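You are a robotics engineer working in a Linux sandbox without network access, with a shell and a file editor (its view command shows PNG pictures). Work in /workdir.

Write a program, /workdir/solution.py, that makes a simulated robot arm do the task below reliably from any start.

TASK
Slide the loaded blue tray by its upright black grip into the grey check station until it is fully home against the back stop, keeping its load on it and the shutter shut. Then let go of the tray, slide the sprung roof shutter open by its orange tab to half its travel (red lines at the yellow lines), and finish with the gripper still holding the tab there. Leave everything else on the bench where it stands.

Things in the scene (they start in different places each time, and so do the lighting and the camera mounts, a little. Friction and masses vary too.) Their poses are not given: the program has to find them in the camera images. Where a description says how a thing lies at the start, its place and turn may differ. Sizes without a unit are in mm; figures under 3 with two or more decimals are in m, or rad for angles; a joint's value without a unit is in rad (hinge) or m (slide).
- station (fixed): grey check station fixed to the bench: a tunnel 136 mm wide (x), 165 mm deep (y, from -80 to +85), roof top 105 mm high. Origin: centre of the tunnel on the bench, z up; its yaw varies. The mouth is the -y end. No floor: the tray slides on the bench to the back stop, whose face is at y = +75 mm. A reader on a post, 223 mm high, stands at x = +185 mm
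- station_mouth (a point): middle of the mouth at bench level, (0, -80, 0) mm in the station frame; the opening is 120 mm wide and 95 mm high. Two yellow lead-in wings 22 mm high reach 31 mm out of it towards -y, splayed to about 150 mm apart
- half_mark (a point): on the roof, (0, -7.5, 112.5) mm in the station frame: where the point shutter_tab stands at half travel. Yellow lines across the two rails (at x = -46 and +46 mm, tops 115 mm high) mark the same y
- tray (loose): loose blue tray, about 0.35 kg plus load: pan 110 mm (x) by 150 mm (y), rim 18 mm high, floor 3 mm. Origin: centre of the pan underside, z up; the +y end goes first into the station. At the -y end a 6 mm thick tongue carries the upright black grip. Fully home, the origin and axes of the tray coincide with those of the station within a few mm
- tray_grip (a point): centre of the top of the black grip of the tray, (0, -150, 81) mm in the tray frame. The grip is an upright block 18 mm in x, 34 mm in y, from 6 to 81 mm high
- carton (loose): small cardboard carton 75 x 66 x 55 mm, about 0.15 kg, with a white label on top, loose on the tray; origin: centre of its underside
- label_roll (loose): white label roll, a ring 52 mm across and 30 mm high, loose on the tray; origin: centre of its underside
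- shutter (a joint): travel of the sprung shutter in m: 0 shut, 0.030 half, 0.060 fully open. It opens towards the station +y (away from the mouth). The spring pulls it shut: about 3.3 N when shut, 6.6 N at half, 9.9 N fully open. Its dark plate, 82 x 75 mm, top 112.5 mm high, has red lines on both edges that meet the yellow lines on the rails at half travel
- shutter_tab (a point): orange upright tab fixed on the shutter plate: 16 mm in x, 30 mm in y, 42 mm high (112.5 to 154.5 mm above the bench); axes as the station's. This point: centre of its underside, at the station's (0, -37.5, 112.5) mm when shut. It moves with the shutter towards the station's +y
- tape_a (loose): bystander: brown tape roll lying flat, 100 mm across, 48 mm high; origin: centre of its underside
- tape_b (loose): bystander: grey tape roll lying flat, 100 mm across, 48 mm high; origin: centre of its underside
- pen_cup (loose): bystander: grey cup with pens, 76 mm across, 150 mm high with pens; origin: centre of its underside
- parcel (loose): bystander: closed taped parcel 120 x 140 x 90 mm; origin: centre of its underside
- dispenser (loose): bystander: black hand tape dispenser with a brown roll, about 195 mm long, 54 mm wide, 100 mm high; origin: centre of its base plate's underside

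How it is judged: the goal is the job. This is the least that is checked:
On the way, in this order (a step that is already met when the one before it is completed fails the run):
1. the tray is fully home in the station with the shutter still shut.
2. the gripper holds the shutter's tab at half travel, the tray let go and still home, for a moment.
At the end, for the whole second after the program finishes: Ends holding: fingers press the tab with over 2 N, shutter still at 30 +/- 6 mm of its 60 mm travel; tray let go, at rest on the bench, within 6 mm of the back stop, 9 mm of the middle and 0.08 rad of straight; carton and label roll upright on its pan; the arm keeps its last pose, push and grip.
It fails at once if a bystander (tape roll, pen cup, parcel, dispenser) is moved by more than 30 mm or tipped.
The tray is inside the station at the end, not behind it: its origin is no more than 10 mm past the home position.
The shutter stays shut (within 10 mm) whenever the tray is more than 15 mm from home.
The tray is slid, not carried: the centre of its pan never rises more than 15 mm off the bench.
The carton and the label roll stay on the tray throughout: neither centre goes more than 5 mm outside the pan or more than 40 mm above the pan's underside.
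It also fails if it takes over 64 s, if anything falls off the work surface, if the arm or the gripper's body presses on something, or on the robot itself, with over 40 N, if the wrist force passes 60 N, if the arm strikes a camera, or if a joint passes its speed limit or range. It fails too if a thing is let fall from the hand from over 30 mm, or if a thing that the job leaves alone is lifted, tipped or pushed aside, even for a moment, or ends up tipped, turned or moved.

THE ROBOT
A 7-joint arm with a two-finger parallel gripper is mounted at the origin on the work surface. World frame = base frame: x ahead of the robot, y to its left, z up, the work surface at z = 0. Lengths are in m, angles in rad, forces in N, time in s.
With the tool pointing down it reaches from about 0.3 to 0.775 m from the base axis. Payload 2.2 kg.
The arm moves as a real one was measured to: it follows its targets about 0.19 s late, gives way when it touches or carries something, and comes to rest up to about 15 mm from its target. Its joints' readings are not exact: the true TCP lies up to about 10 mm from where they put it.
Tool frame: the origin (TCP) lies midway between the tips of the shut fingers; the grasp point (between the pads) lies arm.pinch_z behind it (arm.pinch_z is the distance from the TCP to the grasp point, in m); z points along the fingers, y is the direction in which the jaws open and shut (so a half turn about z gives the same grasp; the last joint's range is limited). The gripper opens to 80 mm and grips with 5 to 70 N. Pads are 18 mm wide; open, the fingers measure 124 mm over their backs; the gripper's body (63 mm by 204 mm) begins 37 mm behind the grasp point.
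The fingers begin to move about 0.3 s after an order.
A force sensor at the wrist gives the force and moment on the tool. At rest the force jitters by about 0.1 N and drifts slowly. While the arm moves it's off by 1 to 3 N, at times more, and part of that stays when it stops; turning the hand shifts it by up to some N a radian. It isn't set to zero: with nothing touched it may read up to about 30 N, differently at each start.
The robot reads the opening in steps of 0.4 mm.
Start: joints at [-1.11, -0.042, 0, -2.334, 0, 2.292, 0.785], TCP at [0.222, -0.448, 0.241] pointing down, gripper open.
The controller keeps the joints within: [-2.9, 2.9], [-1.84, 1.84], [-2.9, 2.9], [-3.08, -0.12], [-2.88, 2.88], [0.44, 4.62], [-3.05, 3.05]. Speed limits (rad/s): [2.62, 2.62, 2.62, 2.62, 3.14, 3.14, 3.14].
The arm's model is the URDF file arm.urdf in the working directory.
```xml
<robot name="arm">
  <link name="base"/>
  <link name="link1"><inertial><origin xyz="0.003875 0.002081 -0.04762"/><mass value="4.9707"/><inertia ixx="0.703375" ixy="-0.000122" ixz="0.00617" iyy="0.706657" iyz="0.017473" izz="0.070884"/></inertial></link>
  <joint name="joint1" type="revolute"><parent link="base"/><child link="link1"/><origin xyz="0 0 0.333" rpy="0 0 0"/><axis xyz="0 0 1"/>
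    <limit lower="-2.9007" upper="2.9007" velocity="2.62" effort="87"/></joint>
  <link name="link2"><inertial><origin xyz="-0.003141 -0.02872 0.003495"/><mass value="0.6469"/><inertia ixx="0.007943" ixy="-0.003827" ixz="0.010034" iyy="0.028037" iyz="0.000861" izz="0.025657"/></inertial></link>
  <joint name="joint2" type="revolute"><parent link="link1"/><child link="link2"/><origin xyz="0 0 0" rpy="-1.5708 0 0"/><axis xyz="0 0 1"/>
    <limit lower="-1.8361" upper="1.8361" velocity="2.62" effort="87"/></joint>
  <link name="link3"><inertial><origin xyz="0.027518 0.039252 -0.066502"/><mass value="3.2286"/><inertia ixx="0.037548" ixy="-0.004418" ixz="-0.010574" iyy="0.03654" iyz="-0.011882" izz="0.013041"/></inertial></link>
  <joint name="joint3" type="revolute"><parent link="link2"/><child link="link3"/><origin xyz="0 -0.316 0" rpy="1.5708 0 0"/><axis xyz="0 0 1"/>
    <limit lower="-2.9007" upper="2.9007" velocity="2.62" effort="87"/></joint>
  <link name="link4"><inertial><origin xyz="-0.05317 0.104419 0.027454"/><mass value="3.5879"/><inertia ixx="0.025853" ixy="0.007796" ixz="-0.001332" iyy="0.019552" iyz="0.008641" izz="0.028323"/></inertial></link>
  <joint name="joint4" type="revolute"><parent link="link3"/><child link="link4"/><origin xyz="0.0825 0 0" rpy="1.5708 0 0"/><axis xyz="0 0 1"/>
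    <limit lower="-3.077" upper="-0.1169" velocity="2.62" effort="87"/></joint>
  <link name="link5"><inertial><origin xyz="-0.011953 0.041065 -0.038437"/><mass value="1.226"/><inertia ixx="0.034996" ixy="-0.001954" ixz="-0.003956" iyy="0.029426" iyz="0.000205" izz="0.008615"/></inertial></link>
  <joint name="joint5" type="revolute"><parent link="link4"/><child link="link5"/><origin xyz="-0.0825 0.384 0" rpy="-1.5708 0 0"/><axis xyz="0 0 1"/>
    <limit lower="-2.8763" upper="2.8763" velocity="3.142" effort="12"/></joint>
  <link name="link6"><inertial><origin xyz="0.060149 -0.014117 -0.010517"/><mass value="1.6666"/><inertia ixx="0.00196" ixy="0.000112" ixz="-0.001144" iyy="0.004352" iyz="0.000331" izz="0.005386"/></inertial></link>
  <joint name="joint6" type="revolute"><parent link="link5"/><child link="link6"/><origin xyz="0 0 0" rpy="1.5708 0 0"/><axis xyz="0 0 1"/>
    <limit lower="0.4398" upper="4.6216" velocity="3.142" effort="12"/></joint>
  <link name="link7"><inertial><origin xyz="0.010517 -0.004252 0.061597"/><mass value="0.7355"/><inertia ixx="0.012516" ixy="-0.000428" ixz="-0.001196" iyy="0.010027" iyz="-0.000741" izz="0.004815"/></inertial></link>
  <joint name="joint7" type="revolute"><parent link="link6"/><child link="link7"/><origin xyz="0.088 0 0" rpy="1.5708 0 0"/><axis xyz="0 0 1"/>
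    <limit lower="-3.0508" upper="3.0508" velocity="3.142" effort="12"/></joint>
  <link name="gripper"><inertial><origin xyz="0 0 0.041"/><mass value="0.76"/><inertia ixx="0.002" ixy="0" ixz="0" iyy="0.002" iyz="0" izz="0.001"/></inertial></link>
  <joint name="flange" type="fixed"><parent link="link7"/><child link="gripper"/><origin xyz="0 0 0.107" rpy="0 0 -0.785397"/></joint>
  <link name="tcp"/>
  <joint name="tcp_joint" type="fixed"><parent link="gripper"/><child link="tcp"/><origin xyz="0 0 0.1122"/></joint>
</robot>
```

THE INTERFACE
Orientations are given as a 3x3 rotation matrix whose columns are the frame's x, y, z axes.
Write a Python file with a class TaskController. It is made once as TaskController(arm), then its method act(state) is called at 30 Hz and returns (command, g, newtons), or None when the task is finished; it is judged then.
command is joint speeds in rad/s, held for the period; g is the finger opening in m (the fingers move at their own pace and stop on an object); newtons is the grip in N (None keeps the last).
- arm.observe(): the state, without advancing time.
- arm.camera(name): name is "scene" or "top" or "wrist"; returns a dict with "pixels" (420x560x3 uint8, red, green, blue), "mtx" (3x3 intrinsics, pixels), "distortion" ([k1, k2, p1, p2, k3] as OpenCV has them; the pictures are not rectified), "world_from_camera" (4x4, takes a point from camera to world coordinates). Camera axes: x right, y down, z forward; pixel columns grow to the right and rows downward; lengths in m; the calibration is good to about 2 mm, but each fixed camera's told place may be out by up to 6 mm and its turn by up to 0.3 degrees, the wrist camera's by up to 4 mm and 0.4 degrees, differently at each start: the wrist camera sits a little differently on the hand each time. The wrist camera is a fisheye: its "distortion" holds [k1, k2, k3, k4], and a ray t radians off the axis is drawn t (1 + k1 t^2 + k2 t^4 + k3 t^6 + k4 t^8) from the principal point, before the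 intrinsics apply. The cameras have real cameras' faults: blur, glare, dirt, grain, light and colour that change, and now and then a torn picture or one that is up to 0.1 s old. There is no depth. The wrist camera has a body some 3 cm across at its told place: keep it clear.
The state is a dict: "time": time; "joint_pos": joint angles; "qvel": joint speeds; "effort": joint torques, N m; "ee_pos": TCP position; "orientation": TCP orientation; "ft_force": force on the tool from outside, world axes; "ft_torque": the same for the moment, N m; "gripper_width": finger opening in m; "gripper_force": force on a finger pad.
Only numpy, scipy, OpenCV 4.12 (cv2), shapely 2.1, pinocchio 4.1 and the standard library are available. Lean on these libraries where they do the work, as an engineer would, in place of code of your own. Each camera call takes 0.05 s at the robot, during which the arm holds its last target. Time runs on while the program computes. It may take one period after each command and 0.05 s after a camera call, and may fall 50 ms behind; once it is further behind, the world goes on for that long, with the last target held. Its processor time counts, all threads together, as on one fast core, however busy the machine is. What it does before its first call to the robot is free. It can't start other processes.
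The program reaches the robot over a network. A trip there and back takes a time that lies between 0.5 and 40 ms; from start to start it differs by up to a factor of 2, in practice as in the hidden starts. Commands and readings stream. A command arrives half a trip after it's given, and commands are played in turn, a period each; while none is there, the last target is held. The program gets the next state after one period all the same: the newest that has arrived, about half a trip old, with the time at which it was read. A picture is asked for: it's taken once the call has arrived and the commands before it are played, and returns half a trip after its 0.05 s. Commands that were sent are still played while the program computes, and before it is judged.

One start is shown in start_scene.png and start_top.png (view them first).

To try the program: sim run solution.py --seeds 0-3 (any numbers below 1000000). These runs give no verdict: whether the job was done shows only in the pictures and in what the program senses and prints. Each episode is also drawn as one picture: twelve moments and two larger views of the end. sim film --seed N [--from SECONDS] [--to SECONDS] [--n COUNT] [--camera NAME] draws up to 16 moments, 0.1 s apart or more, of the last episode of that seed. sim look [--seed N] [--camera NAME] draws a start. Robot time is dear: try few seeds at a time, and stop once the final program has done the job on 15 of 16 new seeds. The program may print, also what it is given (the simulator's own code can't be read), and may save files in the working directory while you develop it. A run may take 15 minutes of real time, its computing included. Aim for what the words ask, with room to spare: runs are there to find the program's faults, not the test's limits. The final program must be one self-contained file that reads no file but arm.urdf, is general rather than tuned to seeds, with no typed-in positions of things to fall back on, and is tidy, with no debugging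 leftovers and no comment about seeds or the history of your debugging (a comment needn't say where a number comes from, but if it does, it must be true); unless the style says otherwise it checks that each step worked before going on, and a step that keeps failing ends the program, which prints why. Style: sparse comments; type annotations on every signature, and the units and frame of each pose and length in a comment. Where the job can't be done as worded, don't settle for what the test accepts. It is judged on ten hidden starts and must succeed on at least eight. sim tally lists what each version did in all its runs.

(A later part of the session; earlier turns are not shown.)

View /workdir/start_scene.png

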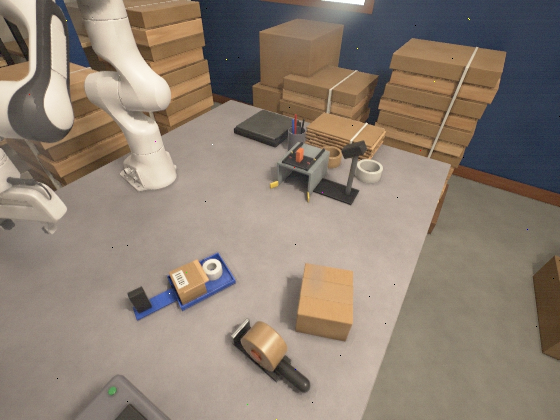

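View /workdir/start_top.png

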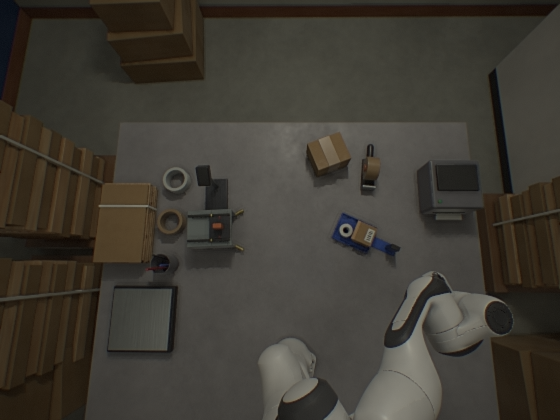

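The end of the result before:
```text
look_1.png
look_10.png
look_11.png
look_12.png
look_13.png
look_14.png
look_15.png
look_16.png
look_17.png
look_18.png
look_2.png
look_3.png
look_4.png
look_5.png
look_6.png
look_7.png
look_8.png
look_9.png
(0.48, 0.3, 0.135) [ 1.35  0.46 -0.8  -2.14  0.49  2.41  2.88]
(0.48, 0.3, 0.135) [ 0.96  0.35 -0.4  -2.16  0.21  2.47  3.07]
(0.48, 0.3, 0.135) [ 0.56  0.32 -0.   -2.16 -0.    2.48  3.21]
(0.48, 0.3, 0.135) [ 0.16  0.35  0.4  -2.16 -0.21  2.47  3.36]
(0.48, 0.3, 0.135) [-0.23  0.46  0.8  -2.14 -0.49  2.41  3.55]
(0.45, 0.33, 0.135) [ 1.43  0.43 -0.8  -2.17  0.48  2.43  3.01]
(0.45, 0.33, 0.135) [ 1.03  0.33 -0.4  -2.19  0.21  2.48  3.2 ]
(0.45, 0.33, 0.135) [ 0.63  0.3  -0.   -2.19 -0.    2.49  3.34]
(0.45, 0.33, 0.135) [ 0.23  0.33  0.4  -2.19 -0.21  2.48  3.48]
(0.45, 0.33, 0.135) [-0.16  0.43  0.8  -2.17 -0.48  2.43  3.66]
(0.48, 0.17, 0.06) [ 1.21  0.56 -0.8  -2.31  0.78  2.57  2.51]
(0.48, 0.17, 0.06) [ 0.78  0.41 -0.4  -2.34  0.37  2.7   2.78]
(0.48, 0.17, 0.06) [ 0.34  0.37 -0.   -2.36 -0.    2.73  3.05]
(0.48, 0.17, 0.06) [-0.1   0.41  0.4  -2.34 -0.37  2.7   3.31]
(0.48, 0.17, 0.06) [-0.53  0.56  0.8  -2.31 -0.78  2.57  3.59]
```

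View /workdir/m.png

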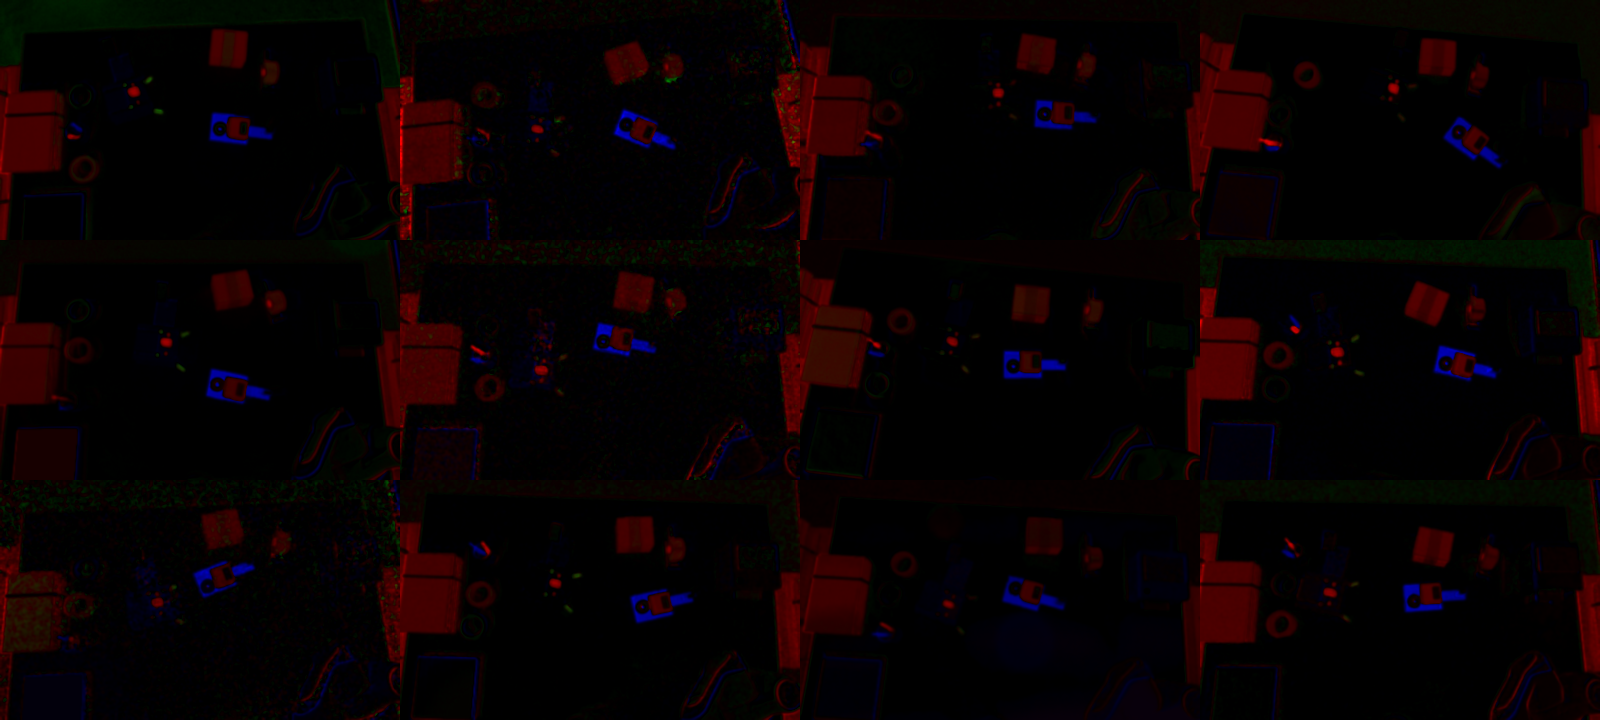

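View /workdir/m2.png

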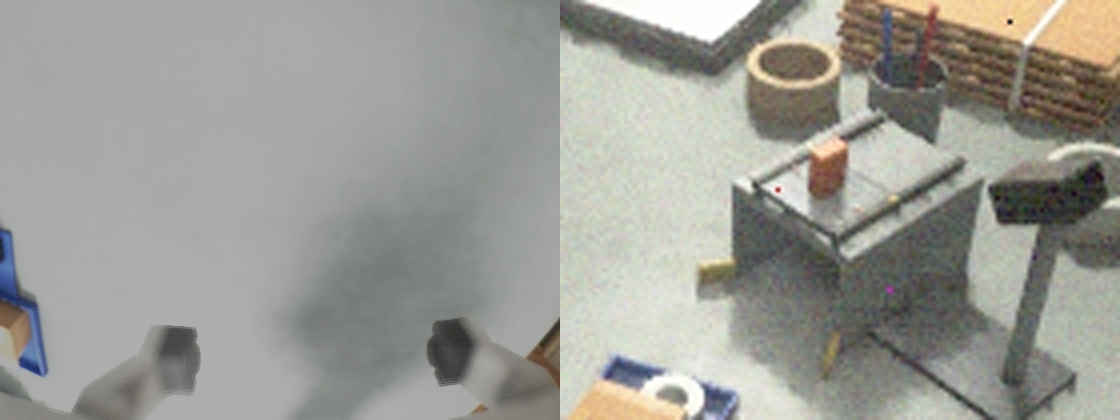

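```bash
cd /workdir; cat > coarse.py <<'E'
import cv2, numpy as np
from scipy.spatial.transform import Rotation as Rot
def project(cam, P, fisheye=False):
    T=cam['world_from_camera']; c=(P-T[:3,3])@T[:3,:3]
    if fisheye: return cv2.fisheye.projectPoints(c.reshape(-1,1,3),np.zeros(3),np.zeros(3),cam['mtx'],np.asarray(cam['distortion'],float))[0].reshape(-1,2)
    return cv2.projectPoints(c,np.zeros(3),np.zeros(3),cam['mtx'],np.asarray(cam['distortion'],float))[0].reshape(-1,2)
RES=.004
XS=np.arange(.2,.92,RES); YS=np.arange(-.6,.6,RES)
def ortho(cam,img,z):
    G=np.array([[0,0],[len(XS),0],[len(XS),len(YS)],[0,len(YS)]],np.float32)
    P=np.c_[XS[0]+G[:,0]*RES,YS[0]+G[:,1]*RES,np.full(4,z)]
    H=cv2.getPerspectiveTransform(G,project(cam,P).astype(np.float32))
    return cv2.warpPerspective(img,H,(len(XS),len(YS)),flags=cv2.INTER_LINEAR|cv2.WARP_INVERSE_MAP)
def kernel(rects,yaw):
    n=int(max(max(map(abs,r[:4])) for r in rects)*1.3/RES)+1
    x,y=np.meshgrid(*[np.arange(-n,n+1)*RES]*2)
    u=np.cos(yaw)*x+np.sin(yaw)*y; v=-np.sin(yaw)*x+np.cos(yaw)*y
    k=np.zeros(x.shape,np.float32)
    for x0,x1,y0,y1,w in rects:
        m=np.clip(np.minimum(u-x0,x1-u)/RES+.5,0,1)*np.clip(np.minimum(v-y0,y1-v)/RES+.5,0,1)
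        k+=w*m/m.sum()
    return k
def search(layers):
    best=(-9,)
    for yaw in np.arange(-np.pi,np.pi,.08):
        s=sum(cv2.filter2D(im,-1,kernel(r,yaw)) for im,r in layers)
        _,v,_,(i,j)=cv2.minMaxLoc(s)
        if v>best[0]: best=(v,XS[i],YS[j],yaw)
    return best
def coarse(cam):
    im=cv2.GaussianBlur(cam['pixels'].astype(np.float32),(0,0),.6)
    w=np.median(ortho(cam,im,0).reshape(-1,3),0)
    r,g,b=cv2.split(np.log(im/w+.15).astype(np.float32))
    blue=np.clip(b-np.maximum(r,g),0,.4)/.4
    red=np.clip(r-g,0,.6)/.6
    yel=np.clip(g-b-np.abs(r-g),0,.25)/.25
    warm=np.clip(r-b,0,.5)/.5
    tray=search([(ortho(cam,blue,.01),[(-.055,.055,-.075,.075,2),(-.075,.075,-.095,.095,-1),(-.02,.02,-.16,-.075,.5),(-.06,.06,-.18,-.075,-.5)])])
    st=search([(ortho(cam,red,.145),[(-.008,.008,-.0525,-.0225,1)]),
      (ortho(cam,warm,.112),[(-.068,.068,-.08,.085,-1)]),
      (ortho(cam,yel,.015),[(-.076,-.06,-.111,-.085,1),(.06,.076,-.111,-.085,1),(-.1,.1,-.13,-.08,-2)])])
    return tray,st
if __name__=='__main__':
    import pickle,glob,time
    d=pickle.load(open(sorted(glob.glob('data/s_*'))[0],'rb')); cam=d['top']; out=[]
    for i in range(1,13):
        cam['pixels']=cv2.imread(f'pics/look_{i}.png')[...,::-1]
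        t=time.process_time(); a,b=coarse(cam); print(i,np.round(a,3),np.round(b,3),time.process_time()-t)
E
python3 coarse.py
```

```text
1 [ 0.7    0.488 -0.132 -0.182] [1.851 0.596 0.264 0.298] 0.897300871
2 [ 0.719  0.488 -0.156 -0.422] [ 0.951  0.468  0.248 -0.102] 0.8315436289999998
3 [ 0.697  0.54  -0.228 -0.102] [0.867 0.596 0.028 0.058] 0.8088473009999997
4 [ 0.736  0.448 -0.276 -0.662] [ 1.168  0.628  0.044 -0.342] 0.805607781
5 [ 0.72   0.42  -0.12  -0.262] [ 1.51   0.568  0.148 -0.102] 0.7973789340000002
6 [ 0.693  0.604 -0.068 -0.182] [ 1.303  0.468  0.232 -0.022] 0.8032608579999998
7 [ 0.755  0.5   -0.104 -0.022] [ 1.108  0.576  0.196 -0.262] 0.7960125819999995
8 [ 0.745  0.508 -0.232 -0.262] [1.562 0.528 0.252 0.138] 0.7815471809999996
9 [ 0.723  0.608 -0.076  0.378] [0.984 0.484 0.172 0.218] 0.7755742259999998
10 [ 0.766  0.496 -0.22   0.218] [ 1.542  0.572  0.188 -0.182] 0.8255831349999987
11 [ 0.662  0.544 -0.112 -0.262] [ 0.633  0.5    0.204 -0.342] 0.8063920010000007
12 [ 0.782  0.532 -0.104  0.058] [ 1.149  0.536  0.276 -0.182] 0.8319744890000003
```

```bash
cd /workdir; { sed '/^if __name__/,$d' coarse.py; cat <<'E'
import pinocchio as pin, pickle, time
DT=1/30
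def Rz(y): return Rot.from_euler('z',y).as_matrix()
DOWN=np.array([[0,-1,0],[-1,0,0],[0,0,-1.]])
class TaskController:
    def __init__(s,arm):
        s.arm=arm; s.m=pin.buildModelFromUrdf('arm.urdf'); s.d=s.m.createData(); s.f=s.m.getFrameId('tcp')
        s.g=.08; s.n=40; s.gen=s.run(); s.log=[]; s.pics=[]; s.q=None
    def fk(s,q):
        pin.framesForwardKinematics(s.m,s.d,q); return s.d.oMf[s.f].copy()
    def ik(s,p,yaw,q,q3=-.7):
        q=q.copy(); R=Rz(yaw)@DOWN
        for _ in range(40):
            T=s.fk(q); e=np.r_[p-T.translation,pin.log3(R@T.rotation.T),q3-q[2]]
            if np.abs(e).max()<1e-6: break
            J=np.vstack([pin.computeFrameJacobian(s.m,s.d,q,s.f,pin.LOCAL_WORLD_ALIGNED),np.eye(7)[2]])
            dq=np.linalg.solve(J,e); q+=dq*min(1,.3/np.abs(dq).max())
        return q
    def act(s,st):
        s.st=st
        if s.q is None: s.q=st['joint_pos'].copy()
        try: q=next(s.gen)
        except StopIteration:
            pickle.dump((s.log,s.pics),open('data/p_%d.pkl'%(time.time_ns()//10**6%10**9),'wb')); return None
        v=(q-s.q)/DT; s.q=q; s.log.append((q,st)); return v,s.g,s.n
    def wait(s,t):
        for _ in range(round(t/DT)): yield s.q
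    def joint(s,q,T):
        q0=s.q.copy(); n=round(T/DT)
        for i in range(1,n+1):
            u=i/n; yield q0+(q-q0)*(10*u**3-15*u**4+6*u**5)
    def snap(s,tag,names=('wrist',)):
        T=s.fk(s.q); print(tag,'err mm',np.round((s.st['ee_pos']-T.translation)*1e3,1),np.round(pin.log3(s.st['orientation']@T.rotation.T),4),'dq',np.round(s.st['joint_pos']-s.q,4),np.round(s.st['ft_force'],1))
        for n in names:
            s.pics.append((tag,n,[s.arm.camera(n) for _ in range(3)],s.st))
    def run(s):
        s.snap('start',('top','scene','wrist'))
        a,b=coarse(s.pics[0][2][0]); print(np.round(a,3),np.round(b,3))
        def at(o,p): return np.r_[o[1:3],0]+Rz(o[3])@np.array(p)
        seed=np.array([.7,.3,-.7,-2.2,.3,2.4,2.])
        for tag,o,p,T in [('tray_hi',a,(0,0,.24),2.5),('st_hi',b,(0,.04,.27),2),('st_mid',b,(0,-.02,.20),1.2),('st_mouth',b,(0,-.06,.2),1),('tray_mid',a,(0,-.05,.18),2),('tray_lo',a,(0,-.15,.12),1.5)]:
            q=s.ik(at(o,p),o[3],seed); print(np.round(q,2))
            if q[6]>3: q=s.ik(at(o,p),o[3],seed,-1.1)
            yield from s.joint(q,T); yield from s.wait(.8); s.snap(tag)
        yield from s.joint(s.ik(at(a,(0,-.15,.06)),a[3],seed),1.2); yield from s.wait(.8); s.snap('pre')
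        s.g=0; yield from s.wait(1.5); s.snap('grip')
        yield from s.joint(s.ik(at(a,(0,-.15,.055)),a[3],seed),.6); yield from s.wait(.8); s.snap('down')
        yield from s.joint(s.ik(at(a,(0,-.15,.05)),a[3],seed),.6); yield from s.wait(.8); s.snap('down2')
        yield from s.joint(s.ik(at(a,(0,-.15,.06)),a[3],seed),.6); yield from s.wait(.8); s.snap('up')
        yield from s.joint(s.ik(at(a,(-.05,-.15,.06)),a[3],seed),1.5); yield from s.wait(.8); s.snap('side',('wrist','top','scene'))
E
} > probe1.py; sim run probe1.py --seeds 1-2
```

```text
seed 1: ran (30.74 s, 0.87 s of it while the program computed)
  peaks (forces smoothed over 0.04 s; joint_speed as a share of its limit): {'wrist_N': 10.46, 'joint_speed': 0.45}
  printed:
    start err mm [-0. -0.  0.] [-0.  0. -0.] dq [0. 0. 0. 0. 0. 0. 0.] [ 1.6 -9.8 -4.5]
    [ 0.697  0.48  -0.112 -0.182] [1.854 0.6   0.28  0.298]
    [ 0.47 -0.08 -0.7  -2.36 -0.07  2.3   2.36]
    tray_hi err mm [ 6.  -2.8 -2.7] [-0.0022  0.0079  0.0083] dq [-0.019   0.0343  0.0161  0.0246  0.0251 -0.0053 -0.029 ] [ 1.3 -9.8 -4.6]
    [ 1.07  0.51 -0.7  -1.62  0.35  2.    2.35]
    st_hi err mm [ 0.2 -3.6 -0.9] [-0.0033 -0.0149  0.0073] dq [-0.007  -0.0171  0.0141 -0.0236 -0.023   0.0281  0.0007] [ 1.4 -9.9 -4.4]
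    [ 1.01  0.57 -0.7  -1.73  0.43  2.15  2.21]
    st_mid err mm [-1.2 -1.8  2.1] [-0.0164  0.0142 -0.0051] dq [-0.0104 -0.0014  0.0092  0.0128 -0.025  -0.0255  0.0202] [ 1.5 -9.7 -4.5]
    [ 0.95  0.56 -0.7  -1.75  0.42  2.15  2.15]
    st_mouth err mm [ 1.  -1.7  1.1] [-0.0185  0.0137 -0.0061] dq [-0.009   0.0088  0.0041  0.0217 -0.0196 -0.0278  0.0186] [  1.8 -10.   -4.5]
    [ 0.37  0.08 -0.7  -2.39  0.08  2.45  2.15]
    tray_mid err mm [ 3.6 -1.1 -2.5] [ 0.002   0.0211 -0.0054] dq [ 0.0113  0.0307 -0.0103  0.0284  0.0215 -0.0273 -0.0084] [ 1.5 -9.9 -4.5]
    [ 0.2   0.33 -0.7  -2.31  0.38  2.54  1.75]
    tray_lo err mm [-4.1  2.4  1.8] [ 0.0026  0.0173 -0.0028] dq [ 0.0096 -0.0108 -0.0099 -0.0057 -0.0272 -0.0175  0.0241] [ 1.4 -9.8 -4.5]
    pre err mm [-3.5  1.4  1.5] [ 0.0112  0.0145 -0.0043] dq [-0.0078 -0.0121  0.0024 -0.0038 -0.0295 -0.0174  0.0223] [  1.5 -10.   -4.5]
    grip err mm [-2.9  1.3  1.8] [ 0.0109  0.0128 -0.0052] dq [-0.0078 -0.012   0.0024 -0.0028 -0.0279 -0.017   0.0222] [  1.1 -10.1  -4.8]
    down err mm [-2.3  1.3  6.8] [ 0.0152  0.0041 -0.0039] dq [-0.0111 -0.0291  0.0022 -0.008  -0.0356 -0.0173  0.0225] [ -0.3 -10.1   0.6]
    down2 err mm [-1.8  1.3 11.8] [ 0.0204 -0.0044 -0.003 ] dq [-0.0143 -0.0464  0.0013 -0.0135 -0.0424 -0.0186  0.0216] [-1.5 -9.1  5.6]
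    up err mm [-1.8  1.2  1.8] [ 0.0199 -0.0041 -0.0019] dq [-0.0078 -0.0109  0.0012 -0.0025  0.0096 -0.0157 -0.0137] [-0.5 -8.7  1.6]
    side err mm [10.5 -2.9  1.3] [ 0.0058 -0.0055 -0.0178] dq [-0.0032  0.019   0.0006  0.035   0.0148 -0.0235  0.0115] [  3.5 -10.6   0.2]
seed 2: ran (30.57 s, 0.87 s of it while the program computed)
  peaks (forces smoothed over 0.04 s; joint_speed as a share of its limit): {'wrist_N': 13.15, 'joint_speed': 0.43}
  printed:
    start err mm [-0. -0.  0.] [-0.  0. -0.] dq [0. 0. 0. 0. 0. 0. 0.] [ -0.4  -3.8 -15. ]
    [ 0.698  0.476 -0.148 -0.502] [ 1.074  0.504  0.256 -0.262]
    [ 0.4  -0.06 -0.7  -2.34 -0.05  2.3   2.59]
    tray_hi err mm [ 1.  -0.4 -2.9] [0.0085 0.0054 0.0095] dq [-0.0189  0.0151  0.0162  0.0068  0.0225 -0.003  -0.0273] [ -0.3  -4.  -14.9]
    [ 1.18  0.23 -0.7  -1.96  0.18  2.14  3.02]
    st_hi err mm [ 1.8 -3.9 -1.3] [ 0.0021 -0.0119  0.0125] dq [-0.0148 -0.0195  0.0173 -0.0158 -0.0217  0.0264 -0.005 ] [ -0.6  -4.  -15.1]
    [ 1.13  0.22 -0.7  -2.18  0.19  2.34  2.93]
    st_mid err mm [ 3.6 -0.  -1.8] [-0.0057  0.0176  0.0078] dq [ 0.008   0.0282 -0.0156  0.0278  0.026  -0.0295 -0.0289] [ -0.5  -4.  -15. ]
    [ 1.08  0.13 -0.7  -2.28  0.12  2.37  2.92]
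    st_mouth err mm [ 3.6 -0.  -1.7] [-0.0071  0.0185  0.0002] dq [ 0.0078  0.0279 -0.013   0.0278  0.0242 -0.0291 -0.0199] [ -0.4  -4.  -15. ]
    [ 0.3   0.06 -0.7  -2.41  0.06  2.46  2.41]
    tray_mid err mm [ 3.5 -1.  -2.5] [ 0.0024  0.0223 -0.0131] dq [ 0.0113  0.0305 -0.0086  0.0283  0.0195 -0.0276  0.0019] [ -0.5  -3.9 -15. ]
    [ 0.12  0.24 -0.7  -2.42  0.3   2.59  2.04]
    tray_lo err mm [-0.9  1.   2.1] [ 0.0036  0.019  -0.0022] dq [ 0.0076 -0.0028 -0.0086  0.0076 -0.0263 -0.0263  0.0247] [ -0.5  -4.1 -15. ]
    pre err mm [-3.2  1.9  1.2] [ 0.0134  0.0127 -0.004 ] dq [-0.0082 -0.0118  0.0021 -0.0036 -0.0295 -0.0181  0.0227] [ -0.4  -3.9 -15. ]
    grip err mm [-2.9  1.7  1.4] [ 0.0126  0.0115 -0.0032] dq [-0.0082 -0.0117  0.0021 -0.0032 -0.0285 -0.017   0.0211] [ -1.2  -3.7 -15.4]
    down err mm [-2.4  1.6  6.3] [ 0.0172  0.0011 -0.0026] dq [-0.0128 -0.0304  0.0017 -0.0093 -0.0359 -0.0172  0.0205] [-3.9 -3.4 -8.9]
    down2 err mm [-2.1  1.5 11.2] [ 0.022  -0.0089 -0.0019] dq [-0.0159 -0.0491 -0.0002 -0.0156 -0.0432 -0.0179  0.0195] [-5.6 -1.9 -2.7]
    up err mm [-2.1  1.4  1.3] [ 0.0206 -0.0069  0.0027] dq [-0.0068 -0.0099 -0.0003 -0.0029  0.0168 -0.0159 -0.0253] [ -0.5  -3.8 -14. ]
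    side err mm [ 8.1 -7.4  0.7] [ 0.0064 -0.0055  0.0002] dq [-0.0099  0.0225 -0.0003  0.0369  0.024  -0.0261 -0.024 ] [  1.9  -5.4 -11.6]
seed 1 drawn, picture: /workdir/pics/film_4_1.png
seed 2 drawn, picture: /workdir/pics/film_4_2.png
2 run
```

```bash
cd /workdir; cat > v1.py <<'E'
import pickle,glob,cv2,numpy as np
for k,f in enumerate(sorted(glob.glob('data/p_*'))):
    log,pics=pickle.load(open(f,'rb'))
    w=[p for p in pics if p[1]=='wrist']
    ims=[p[2][0]['pixels'][...,::-1] for p in w[1:9]+[w[-1]]]
    cv2.imwrite(f'm{k}.png',np.vstack([np.hstack(ims[i:i+3]) for i in (0,3,6)]))
    for p in w[:4]:
        T=np.eye(4);T[:3,:3]=p[3]['orientation'];T[:3,3]=p[3]['ee_pos']
        print(np.round((np.linalg.inv(T)@p[2][0]['world_from_camera'])[:3].ravel(),4))
E
python3 v1.py; python3 -c "import matplotlib; print(matplotlib.__version__)"
```

View /workdir/m0.png

View /workdir/m1.png

```text
[ 1.000e-04 -9.275e-01 -3.737e-01  8.300e-02  1.000e+00  2.000e-04
 -3.000e-04 -1.160e-02  4.000e-04 -3.737e-01  9.275e-01 -9.220e-02]
[ 1.000e-04 -9.275e-01 -3.737e-01  8.300e-02  1.000e+00  2.000e-04
 -3.000e-04 -1.160e-02  4.000e-04 -3.737e-01  9.275e-01 -9.220e-02]
[ 1.000e-04 -9.276e-01 -3.737e-01  8.300e-02  1.000e+00  2.000e-04
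 -3.000e-04 -1.160e-02  4.000e-04 -3.737e-01  9.276e-01 -9.220e-02]
[ 1.000e-04 -9.275e-01 -3.737e-01  8.300e-02  1.000e+00  3.000e-04
 -3.000e-04 -1.160e-02  4.000e-04 -3.737e-01  9.275e-01 -9.220e-02]
[ 1.000e-04 -9.276e-01 -3.737e-01  8.300e-02  1.000e+00  2.000e-04
 -3.000e-04 -1.160e-02  4.000e-04 -3.737e-01  9.276e-01 -9.220e-02]
[ 1.000e-04 -9.275e-01 -3.737e-01  8.300e-02  1.000e+00  2.000e-04
 -3.000e-04 -1.160e-02  4.000e-04 -3.737e-01  9.275e-01 -9.220e-02]
[ 1.000e-04 -9.275e-01 -3.737e-01  8.300e-02  1.000e+00  3.000e-04
 -3.000e-04 -1.160e-02  3.000e-04 -3.737e-01  9.275e-01 -9.220e-02]
[ 1.000e-04 -9.275e-01 -3.737e-01  8.300e-02  1.000e+00  2.000e-04
 -3.000e-04 -1.160e-02  4.000e-04 -3.737e-01  9.275e-01 -9.220e-02]
Traceback (most recent call last):
  File "<string>", line 1, in <module>
    import matplotlib; print(matplotlib.__version__)
    ^^^^^^^^^^^^^^^^^
ModuleNotFoundError: No module named 'matplotlib'
```

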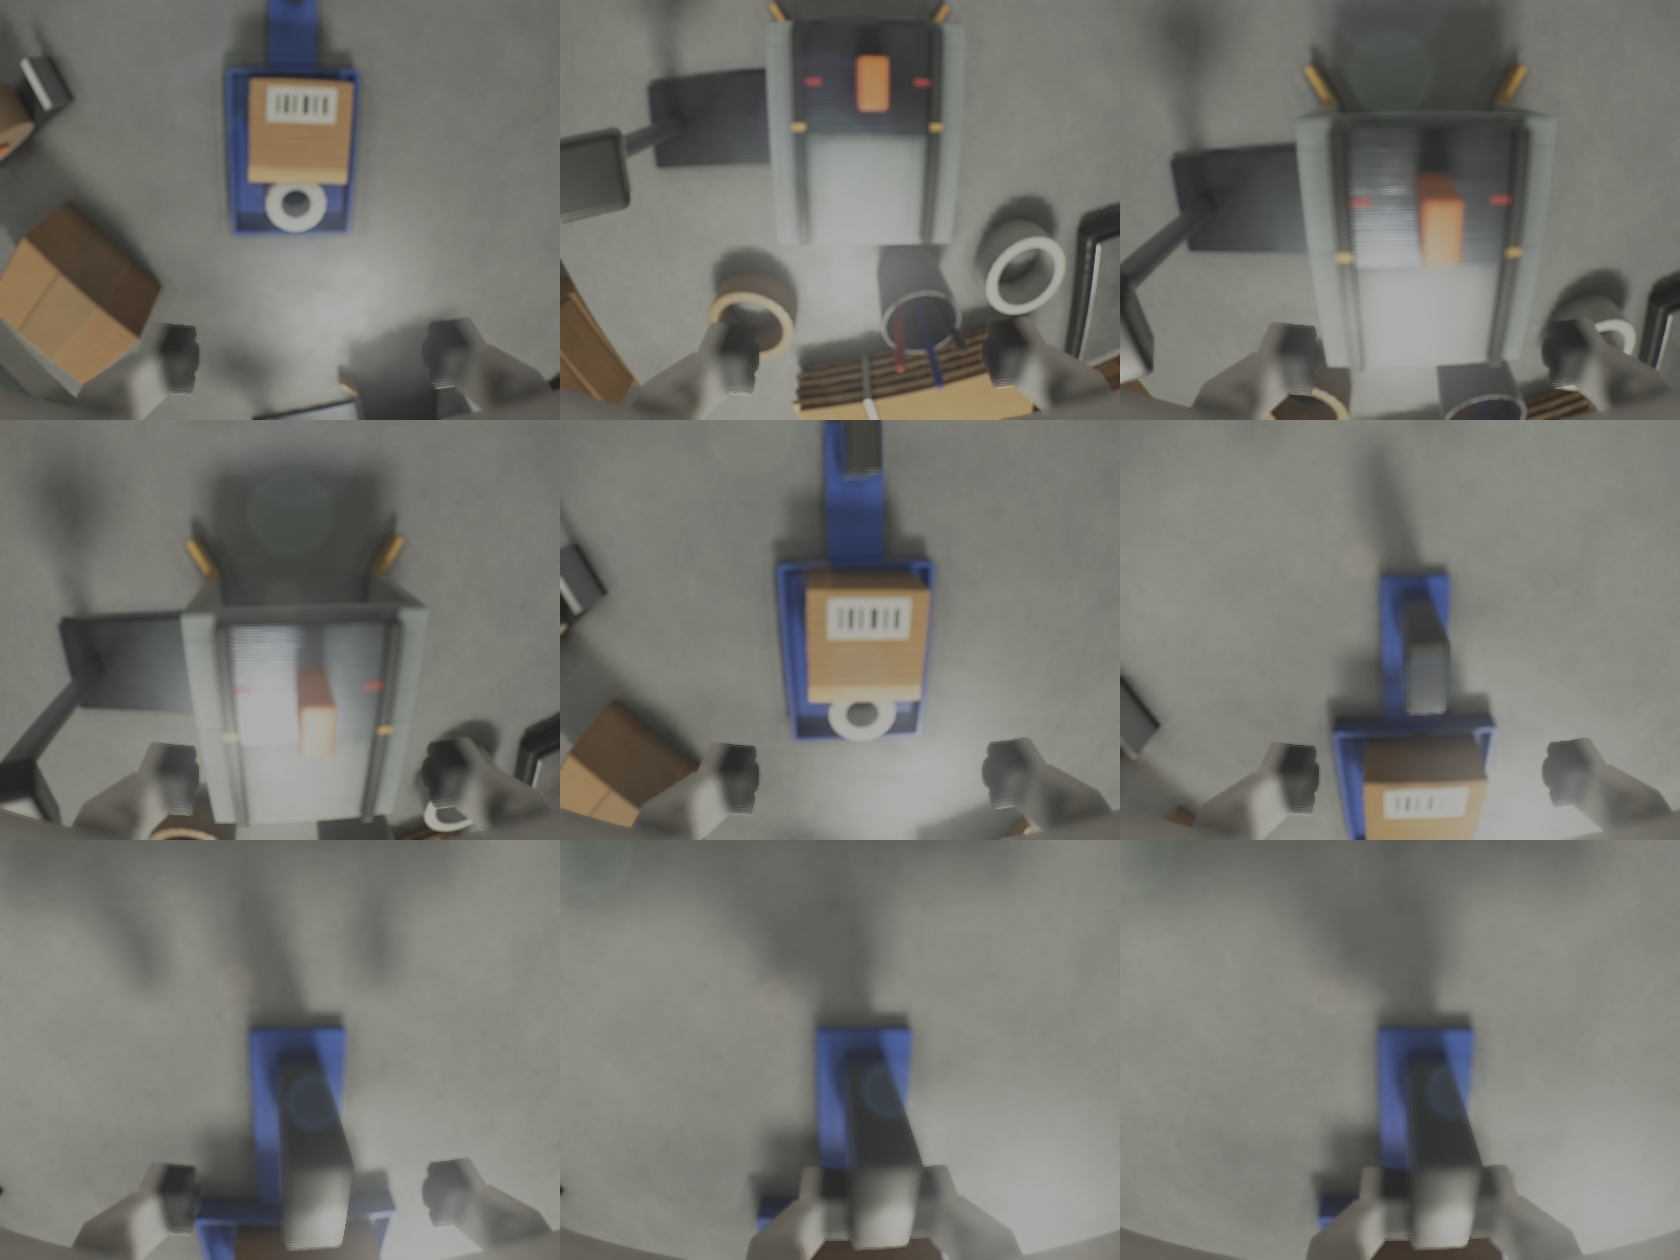

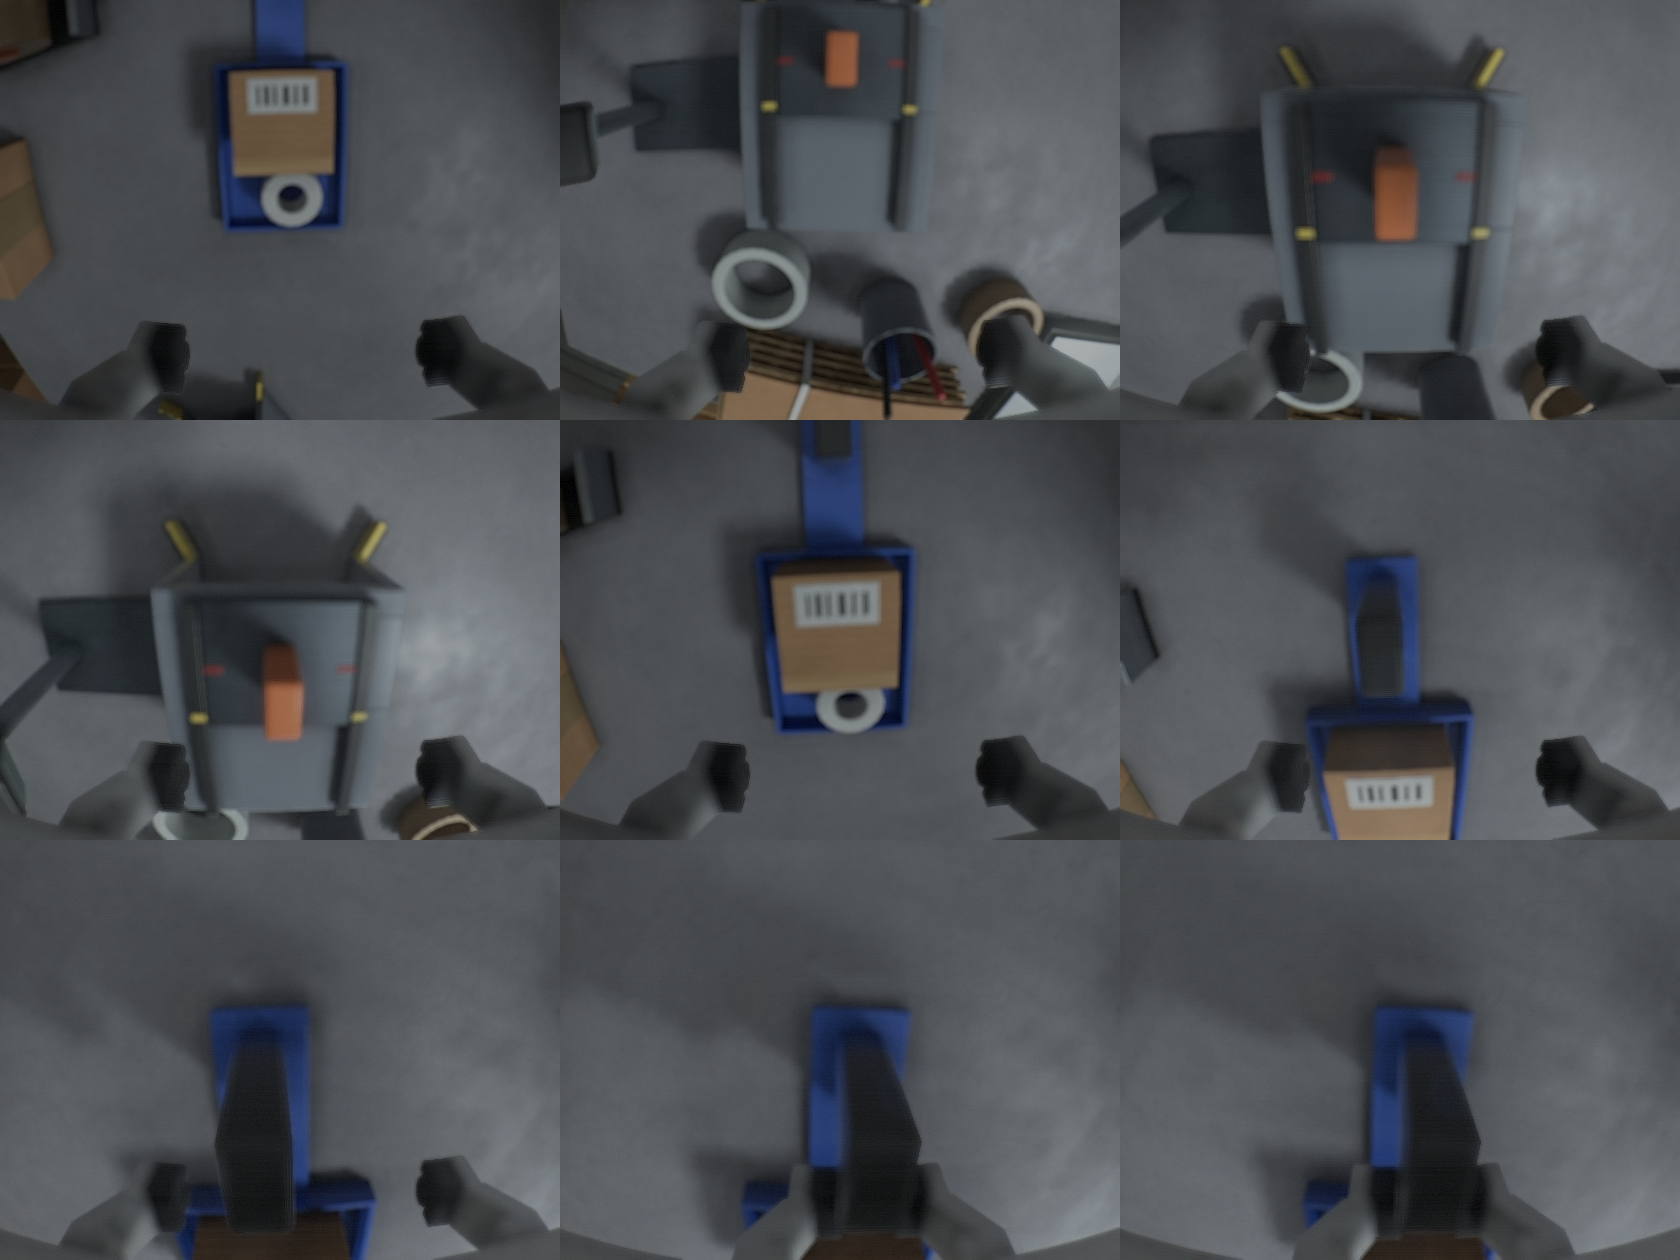

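```bash
cd /workdir; cat > plot.py <<'E'
import cv2,numpy as np
def plot(t,panels,fn,W=1800,H=170):
    out=[]
    for name,Y in panels:
        Y=np.asarray(Y,float).reshape(len(t),-1); im=np.full((H,W,3),255,np.uint8)
        lo,hi=np.nanmin(Y),np.nanmax(Y); hi+=1e-9
        X=(t-t[0])/(t[-1]-t[0])*(W-1); f=lambda y:(H-6-(y-lo)/(hi-lo)*(H-12))
        for s in np.arange(np.ceil(t[0]),t[-1]):
            x=int((s-t[0])/(t[-1]-t[0])*(W-1)); cv2.line(im,(x,0),(x,H),(230,)*3); cv2.putText(im,'%d'%s,(x,H-3),0,.35,(120,)*3)
        cv2.line(im,(0,int(f(0))),(W,int(f(0))),(170,)*3)
        for k in range(Y.shape[1]): cv2.polylines(im,[np.c_[X,f(Y[:,k])].astype(np.int32)],False,[(0,0,255),(0,150,0),(255,0,0),(0,150,255),(200,0,200),(150,150,0),(0,0,0)][k],1,cv2.LINE_AA)
        cv2.putText(im,'%s [%.3f, %.3f]'%(name,lo,hi),(5,14),0,.5,(0,0,0)); im[-1]=0; out.append(im)
    cv2.imwrite(fn,np.vstack(out))
E
cat > v2.py <<'E'
import pickle,glob,numpy as np
from plot import plot
log,pics=pickle.load(open(sorted(glob.glob('data/p_*'))[0],'rb'))
t=np.array([s['time'] for q,s in log]);Q=np.array([q for q,s in log]);M=np.array([s['joint_pos'] for q,s in log]);F=np.array([s['ft_force'] for q,s in log]);Tq=np.array([s['ft_torque'] for q,s in log])
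Qd=np.vstack([np.tile(Q[0],(6,1)),Q[:-6]])
V=np.gradient(Qd,axis=0)*30
plot(t,[(f'j{j+1} cmd_delayed-meas, v/20',np.c_[Qd[:,j]-M[:,j],V[:,j]/20]) for j in range(7)]+[('F',F-F[0]),('T',Tq-Tq[0])],'m.png')
E
python3 v2.py
cat > v3.py <<'E'
import pickle,glob,cv2,numpy as np
from coarse import *
out=[]
for k,f in enumerate(sorted(glob.glob('data/p_*'))):
    log,pics=pickle.load(open(f,'rb')); P={(p[0],p[1]):p[2] for p in pics}
    a,b=coarse(P['start','top'][0]); row=[]
    for tag,o,z,c in [('st_mouth',b,.114,(0,-.03)),('st_mouth',b,.022,(0,-.08)),('tray_lo',a,.006,(0,-.13))]:
        cs=P[tag,'wrist']; im=np.mean([c_['pixels'] for c_ in cs],0).astype(np.uint8)
        u,v=np.meshgrid(np.arange(-300,300)/3000+c[0],np.arange(-300,300)/3000+c[1])
        R=Rot.from_euler('z',o[3]).as_matrix()
        px=project(cs[0],np.c_[u.ravel(),v.ravel(),np.full(u.size,z)]@R.T+[o[1],o[2],0],True).reshape(600,600,2).astype(np.float32)
        r=cv2.remap(im,px,None,cv2.INTER_CUBIC)[...,::-1].copy(); r=np.clip(r*1.5,0,255).astype(np.uint8)
        r[::30,::3]=255;r[::3,::30]=255; row.append(r)
    out.append(np.hstack(row))
cv2.imwrite('m2.png',np.vstack(out))
E
python3 v3.py
```

View /workdir/m.png

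View /workdir/m2.png

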